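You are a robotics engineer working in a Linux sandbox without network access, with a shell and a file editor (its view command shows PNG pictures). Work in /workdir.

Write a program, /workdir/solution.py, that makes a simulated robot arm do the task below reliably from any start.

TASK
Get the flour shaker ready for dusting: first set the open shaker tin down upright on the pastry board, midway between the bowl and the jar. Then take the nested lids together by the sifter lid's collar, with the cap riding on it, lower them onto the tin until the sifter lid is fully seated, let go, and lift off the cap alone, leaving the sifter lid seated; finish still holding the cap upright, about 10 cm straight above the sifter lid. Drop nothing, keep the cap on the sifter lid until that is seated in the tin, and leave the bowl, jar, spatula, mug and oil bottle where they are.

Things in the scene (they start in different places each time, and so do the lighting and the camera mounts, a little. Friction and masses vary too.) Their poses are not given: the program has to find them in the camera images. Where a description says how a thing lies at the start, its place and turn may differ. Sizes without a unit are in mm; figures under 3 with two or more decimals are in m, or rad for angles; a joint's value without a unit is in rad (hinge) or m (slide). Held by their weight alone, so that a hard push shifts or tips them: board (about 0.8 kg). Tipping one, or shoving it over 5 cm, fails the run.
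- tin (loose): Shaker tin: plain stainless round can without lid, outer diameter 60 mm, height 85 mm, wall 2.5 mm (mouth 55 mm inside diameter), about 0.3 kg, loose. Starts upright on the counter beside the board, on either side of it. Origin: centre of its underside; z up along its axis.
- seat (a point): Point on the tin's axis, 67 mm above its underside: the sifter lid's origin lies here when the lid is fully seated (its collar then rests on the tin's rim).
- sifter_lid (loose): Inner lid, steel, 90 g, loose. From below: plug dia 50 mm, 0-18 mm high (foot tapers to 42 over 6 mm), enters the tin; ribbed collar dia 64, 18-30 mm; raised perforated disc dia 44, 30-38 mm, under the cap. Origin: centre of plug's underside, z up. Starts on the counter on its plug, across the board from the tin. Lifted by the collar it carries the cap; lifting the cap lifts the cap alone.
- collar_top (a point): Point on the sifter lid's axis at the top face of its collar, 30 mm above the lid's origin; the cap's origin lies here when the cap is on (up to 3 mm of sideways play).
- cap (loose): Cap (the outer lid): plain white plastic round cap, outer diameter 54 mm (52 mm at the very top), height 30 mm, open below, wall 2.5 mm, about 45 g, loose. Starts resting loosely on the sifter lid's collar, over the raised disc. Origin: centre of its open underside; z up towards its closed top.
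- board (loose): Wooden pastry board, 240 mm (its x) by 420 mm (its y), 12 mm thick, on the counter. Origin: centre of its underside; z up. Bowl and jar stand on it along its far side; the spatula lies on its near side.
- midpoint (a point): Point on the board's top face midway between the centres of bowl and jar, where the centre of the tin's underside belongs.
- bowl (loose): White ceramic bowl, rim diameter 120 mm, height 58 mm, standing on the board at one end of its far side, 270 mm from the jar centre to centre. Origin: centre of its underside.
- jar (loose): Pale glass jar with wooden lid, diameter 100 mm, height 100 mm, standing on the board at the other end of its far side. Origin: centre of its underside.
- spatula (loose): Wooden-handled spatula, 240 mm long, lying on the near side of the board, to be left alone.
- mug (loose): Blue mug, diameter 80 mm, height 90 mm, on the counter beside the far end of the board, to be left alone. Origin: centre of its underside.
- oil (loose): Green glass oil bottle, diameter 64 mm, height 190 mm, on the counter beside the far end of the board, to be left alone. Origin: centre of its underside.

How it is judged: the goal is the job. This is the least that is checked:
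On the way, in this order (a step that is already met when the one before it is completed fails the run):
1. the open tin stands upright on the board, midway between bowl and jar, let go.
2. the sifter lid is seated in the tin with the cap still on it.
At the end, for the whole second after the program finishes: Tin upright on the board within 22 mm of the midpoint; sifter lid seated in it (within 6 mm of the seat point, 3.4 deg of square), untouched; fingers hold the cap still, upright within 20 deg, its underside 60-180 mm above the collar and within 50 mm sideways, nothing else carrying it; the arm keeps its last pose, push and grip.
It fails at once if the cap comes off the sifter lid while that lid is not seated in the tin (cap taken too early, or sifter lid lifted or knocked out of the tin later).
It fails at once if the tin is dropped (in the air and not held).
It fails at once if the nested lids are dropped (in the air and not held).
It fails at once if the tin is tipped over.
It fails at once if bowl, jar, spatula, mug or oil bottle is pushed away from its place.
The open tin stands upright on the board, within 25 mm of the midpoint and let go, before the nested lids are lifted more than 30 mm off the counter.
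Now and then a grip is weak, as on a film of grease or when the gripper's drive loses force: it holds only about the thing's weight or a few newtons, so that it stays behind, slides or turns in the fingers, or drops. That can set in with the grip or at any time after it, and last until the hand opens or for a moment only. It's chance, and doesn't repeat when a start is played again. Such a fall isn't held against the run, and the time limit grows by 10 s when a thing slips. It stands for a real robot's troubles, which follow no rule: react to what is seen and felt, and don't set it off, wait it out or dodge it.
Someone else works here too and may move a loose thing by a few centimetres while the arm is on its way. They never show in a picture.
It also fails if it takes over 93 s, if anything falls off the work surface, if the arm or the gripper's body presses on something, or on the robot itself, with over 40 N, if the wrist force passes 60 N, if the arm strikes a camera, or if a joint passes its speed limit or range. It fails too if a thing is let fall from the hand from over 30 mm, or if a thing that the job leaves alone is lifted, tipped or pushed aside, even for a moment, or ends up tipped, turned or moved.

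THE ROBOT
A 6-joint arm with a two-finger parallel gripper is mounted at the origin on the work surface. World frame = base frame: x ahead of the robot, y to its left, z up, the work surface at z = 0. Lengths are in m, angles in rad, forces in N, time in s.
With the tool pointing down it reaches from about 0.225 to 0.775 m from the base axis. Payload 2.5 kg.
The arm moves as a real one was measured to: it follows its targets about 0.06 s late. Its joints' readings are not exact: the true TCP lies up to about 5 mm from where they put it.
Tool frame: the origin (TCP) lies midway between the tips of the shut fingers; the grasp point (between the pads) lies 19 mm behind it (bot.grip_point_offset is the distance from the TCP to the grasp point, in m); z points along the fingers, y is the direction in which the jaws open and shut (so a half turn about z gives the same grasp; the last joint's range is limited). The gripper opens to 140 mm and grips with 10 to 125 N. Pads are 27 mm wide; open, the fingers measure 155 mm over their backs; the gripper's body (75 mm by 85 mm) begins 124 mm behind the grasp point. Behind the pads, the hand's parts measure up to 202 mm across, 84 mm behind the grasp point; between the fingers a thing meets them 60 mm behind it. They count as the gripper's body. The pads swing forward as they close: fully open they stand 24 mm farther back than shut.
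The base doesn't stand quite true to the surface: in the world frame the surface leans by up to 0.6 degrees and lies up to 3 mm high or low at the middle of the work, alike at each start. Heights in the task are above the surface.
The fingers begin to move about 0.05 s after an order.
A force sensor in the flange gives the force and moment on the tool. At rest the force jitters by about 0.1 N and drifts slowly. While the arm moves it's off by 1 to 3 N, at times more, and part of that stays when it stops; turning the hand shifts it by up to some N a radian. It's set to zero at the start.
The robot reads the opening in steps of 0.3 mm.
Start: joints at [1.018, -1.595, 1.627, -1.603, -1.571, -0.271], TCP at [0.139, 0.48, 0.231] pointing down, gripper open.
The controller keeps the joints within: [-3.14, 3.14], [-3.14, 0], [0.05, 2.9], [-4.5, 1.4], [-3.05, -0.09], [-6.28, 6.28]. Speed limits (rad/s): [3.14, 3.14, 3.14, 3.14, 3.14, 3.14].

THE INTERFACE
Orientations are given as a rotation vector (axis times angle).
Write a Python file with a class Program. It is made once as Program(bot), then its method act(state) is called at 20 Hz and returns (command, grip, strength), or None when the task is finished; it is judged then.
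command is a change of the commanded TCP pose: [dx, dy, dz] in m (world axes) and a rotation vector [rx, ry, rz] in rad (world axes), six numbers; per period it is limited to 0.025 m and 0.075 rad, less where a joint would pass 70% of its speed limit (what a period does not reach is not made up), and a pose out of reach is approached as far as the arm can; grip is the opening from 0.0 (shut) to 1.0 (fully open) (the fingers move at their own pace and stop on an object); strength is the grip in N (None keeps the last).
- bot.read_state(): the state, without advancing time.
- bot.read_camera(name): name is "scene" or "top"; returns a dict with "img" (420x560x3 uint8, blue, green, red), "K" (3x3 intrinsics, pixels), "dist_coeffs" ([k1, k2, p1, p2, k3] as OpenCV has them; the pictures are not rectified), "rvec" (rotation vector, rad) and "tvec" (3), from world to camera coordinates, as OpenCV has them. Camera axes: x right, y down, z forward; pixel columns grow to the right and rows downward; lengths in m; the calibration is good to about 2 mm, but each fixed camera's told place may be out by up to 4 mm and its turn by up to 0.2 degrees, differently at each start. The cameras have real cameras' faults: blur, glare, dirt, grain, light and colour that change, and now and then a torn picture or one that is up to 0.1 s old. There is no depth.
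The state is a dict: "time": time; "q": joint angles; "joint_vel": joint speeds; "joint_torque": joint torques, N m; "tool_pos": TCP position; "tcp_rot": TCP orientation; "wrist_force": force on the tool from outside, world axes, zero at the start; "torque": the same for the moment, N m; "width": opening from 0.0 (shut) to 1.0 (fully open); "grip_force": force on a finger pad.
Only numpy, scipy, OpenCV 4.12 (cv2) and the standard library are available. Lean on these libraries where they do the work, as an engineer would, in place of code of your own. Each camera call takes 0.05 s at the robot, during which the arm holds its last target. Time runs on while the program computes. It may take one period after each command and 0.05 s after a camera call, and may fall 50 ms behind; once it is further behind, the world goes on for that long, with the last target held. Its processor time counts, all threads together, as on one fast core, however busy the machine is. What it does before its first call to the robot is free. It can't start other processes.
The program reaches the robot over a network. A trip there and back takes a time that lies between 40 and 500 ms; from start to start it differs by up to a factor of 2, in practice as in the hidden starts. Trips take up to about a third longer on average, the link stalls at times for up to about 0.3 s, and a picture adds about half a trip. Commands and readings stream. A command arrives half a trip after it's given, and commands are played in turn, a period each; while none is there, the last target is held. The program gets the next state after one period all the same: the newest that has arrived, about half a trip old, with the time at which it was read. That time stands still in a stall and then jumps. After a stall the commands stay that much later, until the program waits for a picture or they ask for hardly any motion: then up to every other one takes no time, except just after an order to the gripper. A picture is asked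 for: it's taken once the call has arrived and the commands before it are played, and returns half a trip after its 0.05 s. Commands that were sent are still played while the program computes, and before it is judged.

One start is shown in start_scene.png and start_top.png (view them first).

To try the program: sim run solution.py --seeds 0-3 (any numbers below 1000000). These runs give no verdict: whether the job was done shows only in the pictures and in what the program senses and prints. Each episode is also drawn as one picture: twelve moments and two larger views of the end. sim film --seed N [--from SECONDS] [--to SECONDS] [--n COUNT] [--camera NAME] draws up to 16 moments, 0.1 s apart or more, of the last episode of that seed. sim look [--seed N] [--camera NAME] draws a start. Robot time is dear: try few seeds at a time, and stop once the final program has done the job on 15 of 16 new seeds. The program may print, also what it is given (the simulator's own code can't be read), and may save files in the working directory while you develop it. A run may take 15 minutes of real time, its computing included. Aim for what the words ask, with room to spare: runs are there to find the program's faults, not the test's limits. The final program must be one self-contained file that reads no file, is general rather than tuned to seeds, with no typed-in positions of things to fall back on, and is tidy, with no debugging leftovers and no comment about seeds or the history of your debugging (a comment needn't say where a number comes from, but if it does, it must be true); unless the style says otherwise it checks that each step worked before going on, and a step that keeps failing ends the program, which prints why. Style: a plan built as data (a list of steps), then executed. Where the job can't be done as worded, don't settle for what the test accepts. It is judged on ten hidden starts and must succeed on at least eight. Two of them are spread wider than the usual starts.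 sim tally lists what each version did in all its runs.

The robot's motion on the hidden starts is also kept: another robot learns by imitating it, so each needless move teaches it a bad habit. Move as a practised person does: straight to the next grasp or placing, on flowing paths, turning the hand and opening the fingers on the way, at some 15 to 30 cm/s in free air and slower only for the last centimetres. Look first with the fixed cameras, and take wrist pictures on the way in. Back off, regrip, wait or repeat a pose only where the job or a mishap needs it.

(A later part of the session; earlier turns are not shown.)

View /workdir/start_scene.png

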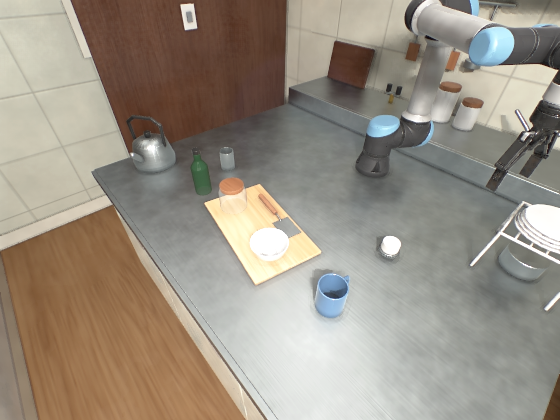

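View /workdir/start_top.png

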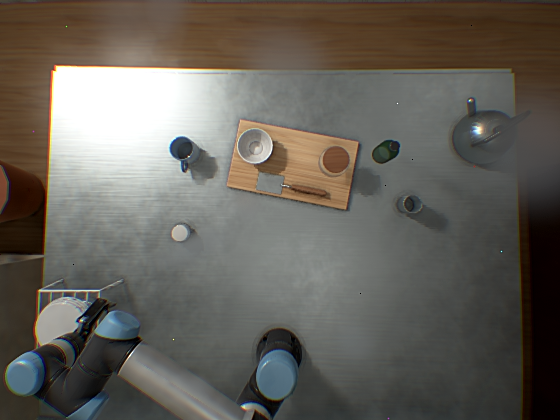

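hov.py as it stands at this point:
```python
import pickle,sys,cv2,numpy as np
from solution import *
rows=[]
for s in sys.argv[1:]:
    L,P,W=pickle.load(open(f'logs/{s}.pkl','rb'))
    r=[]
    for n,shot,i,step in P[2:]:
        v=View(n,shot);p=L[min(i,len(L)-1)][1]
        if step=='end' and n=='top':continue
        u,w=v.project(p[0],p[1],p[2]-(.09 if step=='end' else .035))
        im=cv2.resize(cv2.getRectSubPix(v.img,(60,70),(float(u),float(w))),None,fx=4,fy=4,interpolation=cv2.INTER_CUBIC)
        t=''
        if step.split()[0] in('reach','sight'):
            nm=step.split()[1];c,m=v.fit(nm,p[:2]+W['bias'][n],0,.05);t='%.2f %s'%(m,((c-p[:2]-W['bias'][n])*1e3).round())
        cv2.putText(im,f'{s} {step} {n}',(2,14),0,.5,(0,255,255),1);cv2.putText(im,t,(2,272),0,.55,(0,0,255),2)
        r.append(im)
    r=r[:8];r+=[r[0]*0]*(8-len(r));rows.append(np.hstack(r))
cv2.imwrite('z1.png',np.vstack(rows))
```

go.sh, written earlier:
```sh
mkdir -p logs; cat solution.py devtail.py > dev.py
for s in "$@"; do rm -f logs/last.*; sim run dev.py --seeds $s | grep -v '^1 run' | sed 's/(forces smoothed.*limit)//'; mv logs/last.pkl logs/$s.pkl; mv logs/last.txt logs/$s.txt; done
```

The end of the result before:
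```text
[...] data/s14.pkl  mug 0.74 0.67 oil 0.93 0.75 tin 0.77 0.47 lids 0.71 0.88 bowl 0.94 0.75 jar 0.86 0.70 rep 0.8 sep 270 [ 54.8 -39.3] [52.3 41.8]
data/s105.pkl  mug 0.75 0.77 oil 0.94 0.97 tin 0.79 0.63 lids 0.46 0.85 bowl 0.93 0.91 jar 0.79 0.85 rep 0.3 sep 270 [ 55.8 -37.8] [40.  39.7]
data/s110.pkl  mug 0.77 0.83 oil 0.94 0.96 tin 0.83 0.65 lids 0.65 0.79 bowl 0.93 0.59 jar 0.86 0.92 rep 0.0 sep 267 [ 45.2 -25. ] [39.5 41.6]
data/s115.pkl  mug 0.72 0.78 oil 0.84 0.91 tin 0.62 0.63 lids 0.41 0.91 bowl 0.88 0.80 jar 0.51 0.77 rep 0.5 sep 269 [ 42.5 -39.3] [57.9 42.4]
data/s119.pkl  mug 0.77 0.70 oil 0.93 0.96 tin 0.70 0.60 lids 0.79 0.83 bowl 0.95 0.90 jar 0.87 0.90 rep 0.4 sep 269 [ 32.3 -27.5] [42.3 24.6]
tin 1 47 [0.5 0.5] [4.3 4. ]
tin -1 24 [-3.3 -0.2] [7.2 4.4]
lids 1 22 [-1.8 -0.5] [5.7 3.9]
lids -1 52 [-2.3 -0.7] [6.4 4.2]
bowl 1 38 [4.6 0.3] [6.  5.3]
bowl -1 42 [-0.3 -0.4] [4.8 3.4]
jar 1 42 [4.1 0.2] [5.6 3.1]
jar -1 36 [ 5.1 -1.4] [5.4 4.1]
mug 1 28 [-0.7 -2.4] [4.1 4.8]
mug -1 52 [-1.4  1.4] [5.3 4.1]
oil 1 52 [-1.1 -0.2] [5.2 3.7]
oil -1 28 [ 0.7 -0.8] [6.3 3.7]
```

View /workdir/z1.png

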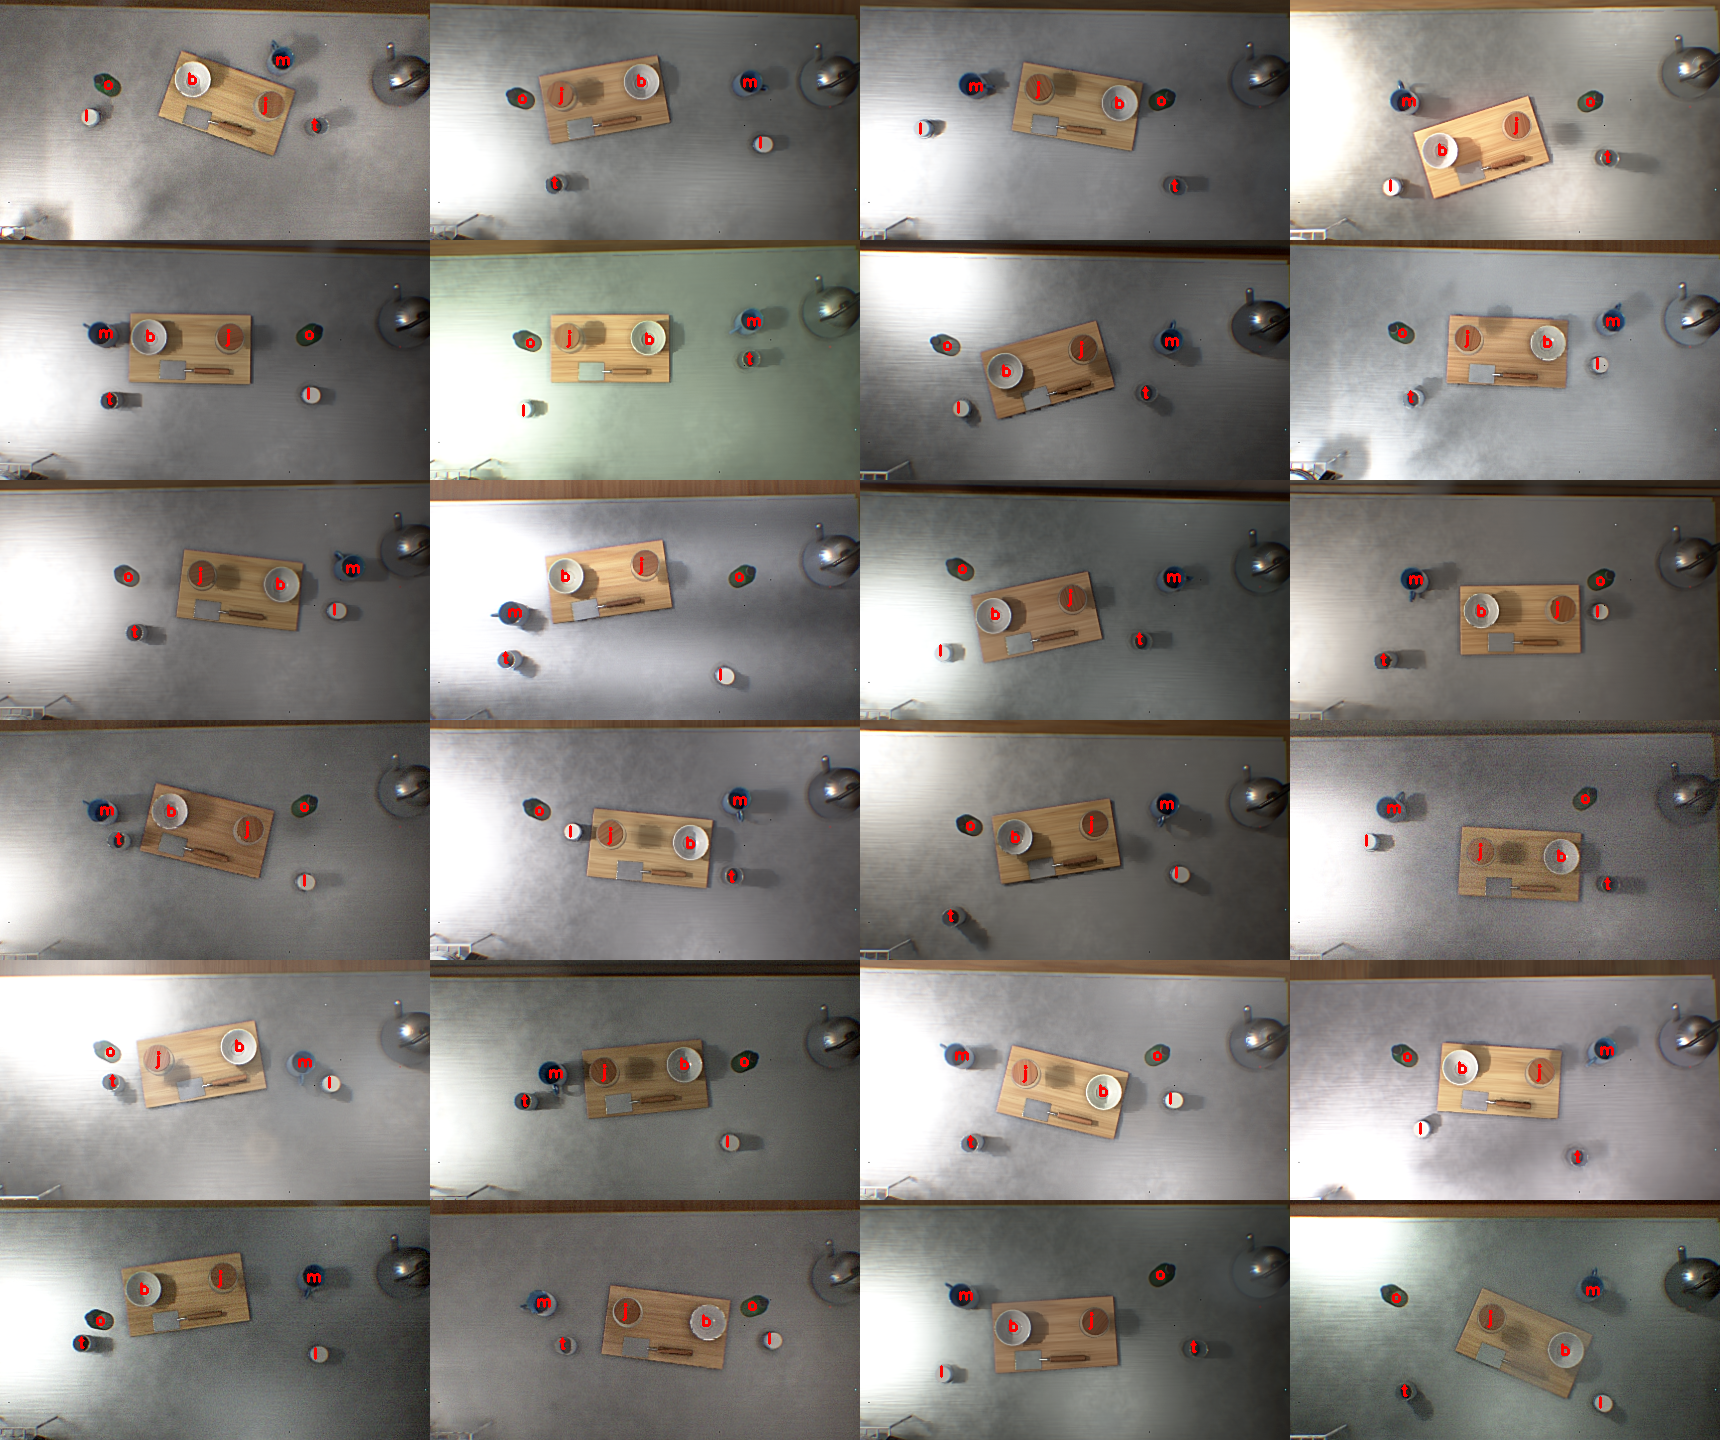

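```bash
cd /workdir; bash go.sh 111 112 113 116 117 120 110 2
```

```text
seed 111: ran (33.3 s, 0.07 s of it while the program computed)
  peaks : {'wrist_N': 18.32, 'joint_speed': 0.46}
  printed:
    5.4 s, carry tin: the grip went weak
    letgo tin z 47.3 F 6.2
    letgo tin z 46.2 F -1.6
    track tin True [-6.6  2.9] [0.61, 0.68]
    10.5 s, carry tin: the tin slipped out of the fingers
    letgo tin z 61.7 F -0.8
    track tin True [-3.4  6.2] [0.43, 0.71]
    letgo tin z 11.3 F 4.9
    align [5.9 4.9] [ 0.4 -1.3]
    letgo lids z 78.9 F 3.0
    Done: the sifter lid is seated in the tin and the cap is held above it.
seed 111 drawn, picture: /workdir/pics/film_56_111.png
seed 112: ran (31.32 s, 0.08 s of it while the program computed)
  peaks : {'wrist_N': 12.42, 'joint_speed': 0.46}
  printed:
    5.4 s, carry tin: the grip went weak
    letgo tin z -15.1 F 1.6
    letgo tin z -16.3 F 0.3
    track tin True [0.6 9. ] [0.46, 0.59]
    letgo tin z 11.9 F 2.9
    align [2.9 2.4] [0.4 0.1]
    letgo lids z 78.0 F 5.6
    Done: the sifter lid is seated in the tin and the cap is held above it.
seed 112 drawn, picture: /workdir/pics/film_57_112.png
seed 113: ran (23.29 s, 0.07 s of it while the program computed)
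  peaks : {'wrist_N': 16.29, 'joint_speed': 0.35}
  printed:
    letgo tin z 11.7 F 2.3
    align [1.7 1.6] [0.3 0.5]
    letgo lids z 78.8 F 5.1
    Done: the sifter lid is seated in the tin and the cap is held above it.
seed 113 drawn, picture: /workdir/pics/film_58_113.png
seed 116: ran (53.03 s, 0.09 s of it while the program computed)
  peaks : {'wrist_N': 21.12, 'joint_speed': 0.33}
  printed:
    letgo tin z 11.7 F 2.5
    16.6 s, seat lids: the tin is not under the lids
    letgo lids z 6.0 F 21.1
    letgo tin z -18.5 F 2.1
    track tin True [-1.4  4.4] [0.88, 0.88]
    30.3 s, grasp tin: no firm grip on the tin
    letgo tin z 12.8 F -1.6
    track tin True [43.6 41.3] [0.27, 0.51]
    35.6 s, grasp tin: no firm grip on the tin
    letgo tin z 12.2 F 2.4
    track tin False [0. 0.] [0.24, 0.44]
    track tin True [-8.  -5.8] [0.74, 0.54]
    43.4 s, grasp tin: no firm grip on the tin
    letgo tin z 12.3 F 2.3
    track tin False [0. 0.] [0.24, 0.45]
    track tin True [-6.6 -2.7] [0.76, 0.53]
    51.1 s, grasp tin: no firm grip on the tin
    Stopped, the job is not done: no firm grip on the tin
seed 116 drawn, picture: /workdir/pics/film_59_116.png
seed 117: ran (25.4 s, 0.07 s of it while the program computed)
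  peaks : {'wrist_N': 16.73, 'joint_speed': 0.3}; upsets: ['tin was moved 29 mm at 2.2 s']
  printed:
    track tin True [14.3 25.5] [0.59, 0.54]
    letgo tin z 11.4 F 1.0
    align [ 2.2 -2.5] [ 0.5 -2.7]
    letgo lids z 79.4 F 4.1
    Done: the sifter lid is seated in the tin and the cap is held above it.
seed 117 drawn, picture: /workdir/pics/film_60_117.png
seed 120: ran (24.64 s, 0.08 s of it while the program computed)
  peaks : {'wrist_N': 11.52, 'joint_speed': 0.51}
  printed:
    letgo tin z 11.3 F 0.9
    align [3.8 6.7] [0.  1.3]
    letgo lids z 78.0 F 4.1
    Done: the sifter lid is seated in the tin and the cap is held above it.
seed 120 drawn, picture: /workdir/pics/film_61_120.png
seed 110: ran (24.43 s, 0.08 s of it while the program computed)
  peaks : {'wrist_N': 44.63, 'joint_speed': 0.34}
  printed:
    letgo tin z 16.2 F 41.5
    align [ 2.9 -7.7] [ 0.8 -6.8]
    letgo lids z 78.1 F 6.2
    Done: the sifter lid is seated in the tin and the cap is held above it.
seed 110 drawn, picture: /workdir/pics/film_62_110.png
seed 2: ran (26.4 s, 0.07 s of it while the program computed)
  peaks : {'wrist_N': 17.84, 'joint_speed': 0.32}; upsets: ['tin was moved 19 mm at 2.7 s']
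  printed:
    track tin True [15.9 -8. ] [0.74, 0.64]
    letgo tin z 11.8 F 1.4
    align [-8.1 -0.1] [-1.2  5. ]
    letgo lids z 82.1 F 17.3
    Done: the sifter lid is seated in the tin and the cap is held above it.
seed 2 drawn, picture: /workdir/pics/film_63_2.png
```

```bash
cd /workdir; f(){ awk -v a=$2 -v b=$3 -v k=${4:-1} '$2>=a&&$2<=b&&NR%k==0' logs/$1.txt; echo; }; f 111 4.7 7.6; f 112 4.9 6.0; f 110 6.0 10.6 2;  python3 hov.py 111 116 120 110 2 117
```

View /workdir/z1.png

View /workdir/pics/film_59_116.png

```text
71 4.74 carry tin cmd 374.4 372.0 48.8 -40 pos 374.5 372.1 36.1 o50 w58.1 g12.8 F 0.0 -1.5 0.1 M 0.02 -0.07
72 4.79 carry tin cmd 374.4 372.0 53.8 -40 pos 374.5 372.0 36.1 o50 w58.1 g12.8 F 0.1 -1.2 1.0 M -0.05 -0.03
73 4.84 carry tin cmd 374.4 372.0 58.8 -40 pos 374.5 372.0 36.0 o50 w58.4 g7.8 F 0.2 -1.0 0.4 M -0.02 -0.08
74 4.88 carry tin cmd 374.4 372.0 63.8 -40 pos 374.5 372.0 36.1 o50 w58.4 g7.2 F -0.0 -0.8 0.1 M -0.02 -0.08
75 4.91 carry tin cmd 374.4 372.0 68.8 -40 pos 374.5 372.0 36.1 o50 w58.4 g7.1 F 0.4 -0.9 -0.8 M -0.04 -0.17
76 4.99 carry tin cmd 374.4 372.0 73.8 -40 pos 374.4 371.9 36.8 o50 w58.4 g7.0 F 0.4 -2.0 -1.4 M -0.09 -0.18
77 5.04 carry tin cmd 374.4 372.0 78.8 -40 pos 374.3 371.9 38.5 o50 w58.4 g6.6 F 0.3 -1.9 -0.8 M -0.17 -0.20
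78 5.09 carry tin cmd 374.4 372.0 84.0 -40 pos 374.3 371.8 41.5 o50 w58.4 g6.1 F -1.0 -1.1 -0.8 M -0.16 -0.24
79 5.14 carry tin cmd 374.4 372.0 87.6 -40 pos 374.3 371.9 45.7 o50 w58.4 g5.4 F 0.1 -2.1 -0.3 M -0.14 -0.20
80 5.18 carry tin cmd 374.4 372.0 89.1 -40 pos 374.4 371.9 49.7 o50 w58.4 g4.9 F 1.1 -2.4 -1.1 M -0.12 -0.16
81 5.23 carry tin cmd 374.4 372.0 89.1 -40 pos 374.4 372.0 54.8 o50 w58.4 g4.5 F -0.4 -2.0 -0.2 M -0.08 -0.12
82 5.29 carry tin cmd 374.4 372.0 89.1 -40 pos 374.4 372.0 60.7 o50 w58.1 g6.7 F -0.3 -2.0 -0.4 M -0.07 -0.11
83 5.33 carry tin cmd 374.4 372.0 89.1 -40 pos 374.4 372.0 64.8 o50 w58.1 g7.0 F -0.3 -1.1 -0.5 M -0.07 -0.06
84 5.39 carry tin cmd 374.4 372.0 89.1 -40 pos 374.4 372.0 70.7 o50 w58.1 g7.0 F 1.0 -1.6 -0.5 M -0.11 -0.13
85 5.44 put_back tin cmd 374.4 372.0 88.8 -40 pos 374.4 372.0 75.7 o50 w58.1 g7.0 F 0.8 -1.2 -1.2 M -0.11 -0.13
86 5.49 put_back tin cmd 374.4 372.0 87.6 -40 pos 374.4 372.0 80.7 o50 w57.8 g7.0 F -0.0 -0.1 -0.7 M -0.12 -0.11
87 5.53 put_back tin cmd 374.4 372.0 85.0 -40 pos 374.6 372.0 83.9 o50 w52.9 g0.0 F 0.5 -2.1 0.4 M 0.02 -0.11
88 5.59 put_back tin cmd 374.4 372.0 82.9 -40 pos 374.7 372.1 88.2 o50 w50.1 g0.0 F 0.4 -0.7 1.7 M 0.01 0.02
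89 5.64 put_back tin cmd 374.4 372.0 82.0 -40 pos 374.7 372.1 89.2 o50 w49.9 g0.0 F 0.5 -1.1 0.9 M 0.01 -0.01
90 5.68 put_back tin cmd 374.4 372.0 82.0 -40 pos 374.6 372.1 89.3 o50 w49.9 g0.0 F 0.6 -1.7 0.5 M 0.03 0.02
91 5.72 put_back tin cmd 374.4 372.0 82.0 -40 pos 374.5 372.0 89.1 o50 w49.9 g0.0 F 0.1 -2.0 0.4 M 0.03 0.01
92 5.79 put_back tin cmd 374.4 372.0 82.0 -40 pos 374.5 372.0 88.4 o50 w49.9 g0.0 F 0.9 -1.6 0.8 M 0.02 0.02
93 5.84 put_back tin cmd 374.4 372.0 82.0 -40 pos 374.6 372.1 87.0 o50 w49.9 g0.0 F -0.1 -0.7 0.6 M 0.03 -0.02
94 5.88 put_back tin cmd 374.4 372.0 82.0 -40 pos 374.5 372.1 85.6 o50 w49.9 g0.0 F -0.4 -0.2 0.1 M -0.00 0.00
95 5.93 put_back tin cmd 374.4 372.0 82.0 -40 pos 374.4 372.0 83.3 o83 w50.1 g6.4 F -1.7 -2.4 8.2 M -0.52 -0.18
96 5.96 put_back tin cmd 374.4 372.0 82.0 -40 pos 374.7 372.1 83.1 o83 w50.1 g10.4 F -4.7 -4.5 21.1 M -1.06 1.35
97 6.02 put_back tin cmd 374.4 372.0 82.0 -40 pos 375.0 372.3 83.1 o83 w50.1 g9.2 F -3.7 -3.4 18.6 M -0.94 1.15
98 6.09 put_back tin cmd 374.4 372.0 82.0 -40 pos 375.0 372.3 83.2 o83 w50.1 g8.4 F -3.6 -3.4 16.7 M -0.90 1.05
99 6.14 put_back tin cmd 374.4 372.0 82.0 -40 pos 375.0 372.3 83.2 o83 w50.1 g8.3 F -3.2 -3.3 16.7 M -0.87 1.02
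100 6.19 put_back tin cmd 374.4 372.0 82.0 -40 pos 375.0 372.3 83.2 o83 w50.1 g8.2 F -3.2 -3.3 16.6 M -0.87 1.01
101 6.22 put_back tin cmd 374.4 372.0 82.0 -40 pos 375.0 372.3 83.2 o83 w50.1 g8.2 F -3.1 -3.2 16.5 M -0.86 1.01
102 6.29 put_back tin cmd 374.4 372.0 82.0 -40 pos 374.6 372.2 82.5 o83 w61.9 g0.0 F -0.6 -1.2 -0.0 M 0.00 0.02
103 6.34 find tin cmd 374.4 372.0 82.3 -40 pos 374.4 372.0 82.2 o83 w74.5 g0.0 F -0.9 -1.8 0.3 M 0.01 -0.01
104 6.39 find tin cmd 374.4 372.0 83.5 -40 pos 374.4 372.0 82.1 o83 w82.5 g0.0 F -0.3 -1.1 0.3 M 0.01 0.00
105 6.44 find tin cmd 374.4 372.0 86.1 -40 pos 374.4 372.0 82.0 o83 w83.0 g0.0 F -0.3 -1.5 0.3 M 0.01 -0.01
106 6.48 find tin cmd 374.4 372.0 90.1 -40 pos 374.4 372.0 82.0 o83 w83.0 g0.0 F -0.6 -1.7 0.4 M 0.01 -0.01
107 6.54 find tin cmd 374.4 372.0 94.8 -40 pos 374.4 372.0 82.0 o83 w83.0 g0.0 F -0.7 -1.3 0.3 M 0.01 -0.00
108 6.58 find tin cmd 374.4 372.0 99.2 -40 pos 374.4 372.0 82.0 o83 w83.0 g0.0 F -0.4 -1.3 0.5 M 0.01 -0.01
109 6.64 find tin cmd 374.4 372.0 102.5 -40 pos 374.4 372.0 82.1 o83 w83.0 g0.0 F -0.6 -0.9 0.3 M 0.01 0.00
110 6.69 find tin cmd 374.4 372.0 104.3 -40 pos 374.3 372.0 82.5 o83 w83.0 g0.0 F 0.8 -1.9 -0.4 M 0.03 0.00
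111 6.74 find tin cmd 374.4 372.0 104.9 -40 pos 374.3 371.9 83.7 o83 w83.0 g0.0 F 0.8 -0.9 -1.2 M 0.03 0.03
112 6.77 find tin cmd 374.4 372.0 105.0 -40 pos 374.3 371.9 84.8 o83 w83.0 g0.0 F 0.3 -1.4 -0.1 M 0.04 -0.01
113 6.83 find tin cmd 374.4 372.0 105.0 -40 pos 374.2 371.9 88.2 o83 w83.0 g0.0 F 1.2 -1.5 -0.6 M 0.01 0.02
114 6.88 find tin cmd 374.4 372.0 105.0 -40 pos 374.3 371.9 93.3 o83 w83.0 g0.0 F 0.5 -1.7 0.6 M 0.02 0.02
115 6.94 find tin cmd 374.4 372.0 105.0 -40 pos 374.5 372.0 98.5 o83 w83.0 g0.0 F 1.1 -0.7 1.5 M 0.01 -0.00
116 6.96 find tin cmd 374.4 372.0 105.0 -40 pos 374.5 372.1 99.8 o83 w83.0 g0.0 F 0.4 -0.3 1.0 M 0.02 0.00
117 7.04 grasp tin cmd 374.2 372.1 105.0 -40 pos 374.6 372.1 104.1 o99 w83.0 g0.0 F 0.3 -0.7 1.1 M 0.02 0.01

84 4.93 carry tin cmd 569.8 313.1 53.8 -48 pos 569.8 313.0 36.4 o50 w60.8 g11.2 F 1.5 -1.9 -1.6 M -0.11 -0.13
85 4.99 carry tin cmd 569.8 313.1 58.8 -48 pos 569.6 313.0 37.7 o50 w60.8 g10.8 F 0.5 -0.9 -1.7 M -0.10 -0.11
86 5.03 carry tin cmd 569.8 313.1 63.8 -48 pos 569.6 313.0 39.7 o50 w60.8 g10.0 F 0.9 -0.4 -1.6 M -0.08 -0.11
87 5.09 carry tin cmd 569.8 313.1 66.8 -48 pos 569.6 313.0 44.1 o50 w60.8 g2.8 F 2.2 -0.4 -0.4 M -0.03 -0.05
88 5.14 carry tin cmd 569.8 313.1 68.1 -48 pos 569.7 313.0 48.9 o50 w58.4 g12.8 F 0.7 -1.8 0.4 M -0.06 -0.22
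89 5.17 carry tin cmd 569.8 313.1 68.1 -48 pos 569.7 313.1 52.2 o50 w58.4 g6.3 F 0.3 -1.9 -1.0 M -0.11 -0.11
90 5.22 carry tin cmd 569.8 313.1 68.1 -48 pos 569.7 313.1 57.3 o50 w58.1 g7.8 F -0.6 -1.9 -1.9 M -0.03 -0.03
91 5.29 carry tin cmd 569.8 313.1 68.1 -48 pos 569.9 313.1 63.6 o50 w58.1 g8.8 F 0.0 -1.1 -1.3 M 0.01 0.04
92 5.33 carry tin cmd 569.8 313.1 68.1 -48 pos 570.0 313.2 66.3 o50 w58.1 g8.8 F -0.3 -1.0 -0.1 M 0.05 0.06
93 5.38 put_back tin cmd 569.8 313.1 67.8 -48 pos 570.0 313.2 68.0 o50 w58.1 g8.9 F 0.8 -1.5 -0.8 M 0.05 0.07
94 5.43 put_back tin cmd 569.8 313.1 66.6 -48 pos 569.9 313.2 68.3 o50 w58.1 g8.9 F 0.3 -0.7 -0.7 M 0.09 -0.01
95 5.49 put_back tin cmd 569.8 313.1 64.1 -48 pos 569.9 313.2 68.2 o50 w58.1 g9.0 F 0.0 -0.5 -0.1 M 0.16 -0.02
96 5.54 put_back tin cmd 569.8 313.1 60.6 -48 pos 569.9 313.2 68.2 o50 w58.1 g9.0 F -0.1 -0.5 0.1 M 0.19 -0.03
97 5.59 put_back tin cmd 569.8 313.1 57.0 -48 pos 569.9 313.2 68.2 o50 w58.1 g9.0 F 0.0 -0.2 0.8 M 0.20 0.07
98 5.63 put_back tin cmd 569.8 313.1 53.9 -48 pos 569.9 313.2 67.9 o50 w58.1 g9.1 F -0.2 -0.6 0.7 M 0.16 0.16
99 5.68 put_back tin cmd 569.8 313.1 50.9 -48 pos 569.9 313.3 66.8 o50 w58.1 g9.3 F -0.3 -0.2 2.0 M 0.15 0.15
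100 5.74 put_back tin cmd 569.8 313.1 47.9 -48 pos 569.9 313.3 64.0 o50 w58.1 g9.9 F -0.4 0.5 2.3 M 0.14 0.13
101 5.79 put_back tin cmd 569.8 313.1 44.9 -48 pos 569.9 313.2 60.7 o50 w58.1 g10.7 F 0.4 -1.1 1.8 M 0.09 0.10
102 5.84 put_back tin cmd 569.8 313.1 42.4 -48 pos 569.9 313.2 57.2 o50 w58.1 g11.6 F 0.7 -0.4 2.3 M 0.04 0.08
103 5.88 put_back tin cmd 569.8 313.1 40.7 -48 pos 569.8 313.2 55.0 o50 w58.1 g12.2 F 0.1 -0.9 1.0 M 0.05 0.10
104 5.94 put_back tin cmd 569.8 313.1 40.1 -48 pos 569.8 313.2 50.8 o50 w58.1 g9.6 F -0.1 -0.2 1.3 M 0.05 0.06
105 5.99 put_back tin cmd 569.8 313.1 40.0 -48 pos 569.8 313.2 47.8 o50 w58.1 g9.0 F -0.7 -1.0 1.6 M 0.05 0.08

103 6.07 carry tin cmd 452.0 -249.8 40.1 -3 pos 452.0 -249.9 36.1 o50 w60.6 g10.9 F 0.7 0.7 2.0 M -0.02 0.48
105 6.17 carry tin cmd 452.0 -249.8 48.8 -3 pos 452.0 -249.9 36.2 o50 w60.6 g11.2 F 1.2 0.4 -1.0 M -0.16 0.22
107 6.26 carry tin cmd 452.0 -249.8 58.8 -3 pos 451.7 -249.5 37.5 o50 w60.6 g11.6 F 0.2 1.4 -5.6 M -0.02 0.09
109 6.36 carry tin cmd 452.0 -249.8 68.8 -3 pos 451.7 -249.5 43.9 o50 w60.6 g11.6 F -0.2 -0.2 -4.0 M -0.03 0.05
111 6.47 carry tin cmd 452.0 -249.8 78.8 -3 pos 451.8 -249.6 54.5 o50 w60.6 g11.6 F 1.3 1.6 -3.3 M -0.06 0.07
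113 6.57 carry tin cmd 452.0 -249.7 89.9 -3 pos 451.9 -249.6 64.6 o50 w60.6 g11.6 F 0.6 -0.1 -4.5 M -0.05 0.06
115 6.67 carry tin cmd 450.7 -247.3 105.9 -3 pos 451.9 -249.7 74.6 o50 w60.6 g11.6 F 1.7 1.3 -3.5 M -0.04 0.05
117 6.76 carry tin cmd 446.0 -238.1 124.5 -4 pos 451.8 -249.6 84.1 o50 w60.6 g11.6 F -0.2 0.9 -4.4 M -0.04 0.05
119 6.85 carry tin cmd 437.7 -219.7 138.6 -4 pos 451.3 -248.7 96.0 o50 w60.6 g11.6 F -0.5 0.1 -4.2 M -0.18 0.01
121 6.97 carry tin cmd 428.0 -195.0 146.1 -4 pos 448.0 -242.3 116.7 o50 w60.6 g11.6 F 0.2 0.4 -1.9 M -0.27 -0.09
123 7.06 carry tin cmd 419.6 -168.4 148.9 -5 pos 441.8 -229.2 132.0 o50 w60.6 g11.6 F 0.8 -0.6 -3.9 M -0.31 -0.04
125 7.16 carry tin cmd 413.5 -141.1 149.5 -6 pos 432.6 -207.2 142.9 o50 w60.6 g11.6 F 1.0 0.7 -0.9 M -0.16 0.01
127 7.27 carry tin cmd 410.5 -113.3 149.5 -7 pos 422.8 -179.0 147.9 o50 w60.6 g11.6 F 0.8 -2.0 -1.9 M -0.01 0.09
129 7.36 carry tin cmd 411.1 -85.3 149.5 -8 pos 416.1 -154.1 149.2 o50 w60.6 g11.6 F -0.4 -0.0 -3.5 M -0.05 0.11
131 7.47 carry tin cmd 415.1 -57.7 149.5 -9 pos 411.3 -124.2 149.3 o50 w60.6 g11.6 F 1.0 1.1 -5.6 M -0.03 0.14
133 7.56 carry tin cmd 422.7 -30.7 149.5 -10 pos 410.4 -98.6 149.3 o50 w60.6 g11.6 F -0.1 0.3 -3.3 M -0.03 0.12
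135 7.66 carry tin cmd 433.5 -4.9 149.5 -11 pos 412.9 -70.8 149.4 o50 w60.6 g11.6 F -0.3 0.8 -3.2 M -0.00 0.11
137 7.76 carry tin cmd 447.5 19.3 149.5 -12 pos 418.7 -43.5 149.3 o50 w60.6 g11.2 F -2.6 0.4 -1.6 M 0.10 0.68
139 7.86 carry tin cmd 464.5 41.5 149.5 -13 pos 427.9 -17.1 149.3 o50 w58.9 g19.6 F 1.1 2.3 -3.1 M -0.04 0.12
141 7.97 carry tin cmd 483.9 61.7 149.1 -14 pos 441.6 9.9 149.4 o50 w58.9 g19.6 F 0.5 0.1 -3.5 M 0.01 0.09
143 8.07 carry tin cmd 505.0 79.9 146.8 -14 pos 457.4 32.9 149.4 o50 w58.9 g19.6 F 0.5 -0.3 -2.8 M 0.02 0.06
145 8.17 carry tin cmd 526.6 96.1 140.5 -15 pos 475.9 53.9 149.2 o50 w58.9 g19.6 F 0.8 0.8 -2.5 M 0.02 0.05
147 8.27 carry tin cmd 544.4 108.0 127.8 -15 pos 496.5 72.9 147.8 o50 w58.9 g19.6 F -0.8 0.8 -3.6 M 0.02 0.05
149 8.37 carry tin cmd 554.3 114.0 110.2 -16 pos 518.1 89.9 143.3 o50 w58.9 g19.6 F -0.6 0.5 -4.7 M 0.03 -0.02
151 8.47 carry tin cmd 557.0 115.6 94.2 -16 pos 537.9 103.8 133.3 o50 w58.9 g19.7 F -2.4 2.7 -3.4 M 0.11 -0.17
153 8.57 carry tin cmd 557.2 115.7 82.9 -16 pos 551.0 112.2 117.1 o50 w58.9 g19.6 F 0.2 0.0 -2.3 M 0.13 -0.21
155 8.66 carry tin cmd 557.2 115.7 72.9 -16 pos 555.8 115.2 100.8 o50 w58.9 g19.6 F 1.3 1.2 -4.2 M 0.05 -0.11
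157 8.76 carry tin cmd 557.2 115.7 63.5 -16 pos 556.7 115.7 87.4 o50 w58.9 g19.6 F -0.1 -0.1 -4.4 M -0.01 -0.03
159 8.87 carry tin cmd 557.2 115.7 57.0 -16 pos 556.9 115.7 76.5 o50 w58.9 g19.6 F 0.2 0.6 -4.4 M -0.04 0.00
161 8.96 carry tin cmd 557.2 115.7 52.1 -16 pos 556.9 115.7 67.5 o50 w58.9 g19.6 F -0.1 -0.1 -4.0 M 0.02 0.01
163 9.06 carry tin cmd 557.2 115.7 49.6 -16 pos 556.7 115.7 59.4 o50 w58.9 g19.6 F 0.7 -1.3 -4.4 M 0.01 0.03
165 9.15 carry tin cmd 557.2 115.7 49.5 -16 pos 556.8 115.7 54.4 o50 w58.9 g19.6 F -0.4 0.9 -3.5 M -0.03 -0.01
167 9.27 carry tin cmd 557.2 115.7 49.5 -16 pos 558.0 115.7 52.1 o50 w58.9 g22.7 F -11.2 1.0 41.7 M -0.06 4.46
169 9.37 carry tin cmd 557.2 115.7 49.5 -16 pos 558.2 115.7 52.1 o50 w58.9 g22.9 F -13.6 1.0 42.8 M -0.09 5.24
171 9.47 carry tin cmd 557.2 115.7 49.5 -16 pos 558.2 115.7 52.1 o50 w58.9 g22.8 F -12.7 1.1 41.3 M -0.08 5.08
173 9.57 carry tin cmd 557.2 115.7 49.5 -16 pos 558.2 115.7 52.2 o50 w58.9 g22.8 F -12.9 1.1 41.5 M -0.08 5.06
175 9.67 carry tin cmd 557.2 115.7 49.5 -16 pos 558.2 115.7 52.2 o50 w58.9 g22.8 F -12.9 1.0 41.2 M -0.08 5.06
177 9.77 carry tin cmd 557.2 115.7 49.5 -16 pos 558.2 115.7 52.2 o50 w58.9 g22.8 F -12.9 0.9 41.4 M -0.08 5.05
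179 9.87 carry tin cmd 557.2 115.7 49.5 -16 pos 558.2 115.7 52.1 o50 w58.9 g22.8 F -12.4 0.8 41.1 M -0.08 5.05
181 9.97 carry tin cmd 557.2 115.7 49.5 -16 pos 558.2 115.7 52.2 o50 w58.9 g22.8 F -13.0 0.7 41.3 M -0.07 5.06
183 10.05 carry tin cmd 557.2 115.7 49.5 -16 pos 558.2 115.7 52.2 o50 w58.9 g22.8 F -12.7 0.9 41.3 M -0.08 5.06
185 10.17 carry tin cmd 557.2 115.7 49.5 -16 pos 558.2 115.7 52.2 o50 w58.9 g22.8 F -13.0 1.0 41.2 M -0.07 5.05
187 10.27 carry tin cmd 557.2 115.7 49.5 -16 pos 558.2 115.7 52.2 o50 w58.9 g22.8 F -13.0 0.8 41.3 M -0.07 5.06
189 10.36 carry tin cmd 557.2 115.7 49.5 -16 pos 558.2 115.7 52.1 o50 w58.9 g22.8 F -12.6 1.1 41.0 M -0.08 5.05
191 10.46 carry tin cmd 557.2 115.7 49.5 -16 pos 558.2 115.7 52.2 o50 w58.9 g22.8 F -13.0 0.9 41.2 M -0.07 5.06
193 10.57 carry tin cmd 557.2 115.7 49.5 -16 pos 558.2 115.7 52.2 o50 w58.9 g22.8 F -13.0 0.8 40.9 M -0.07 5.06

Traceback (most recent call last):
  File "/workdir/hov.py", line 5, in <module>
    L,P,W=pickle.load(open(f'logs/{s}.pkl','rb'))
          ~~~~~~~~~~~^^^^^^^^^^^^^^^^^^^^^^^^^^^^
ModuleNotFoundError: No module named 'program'
```

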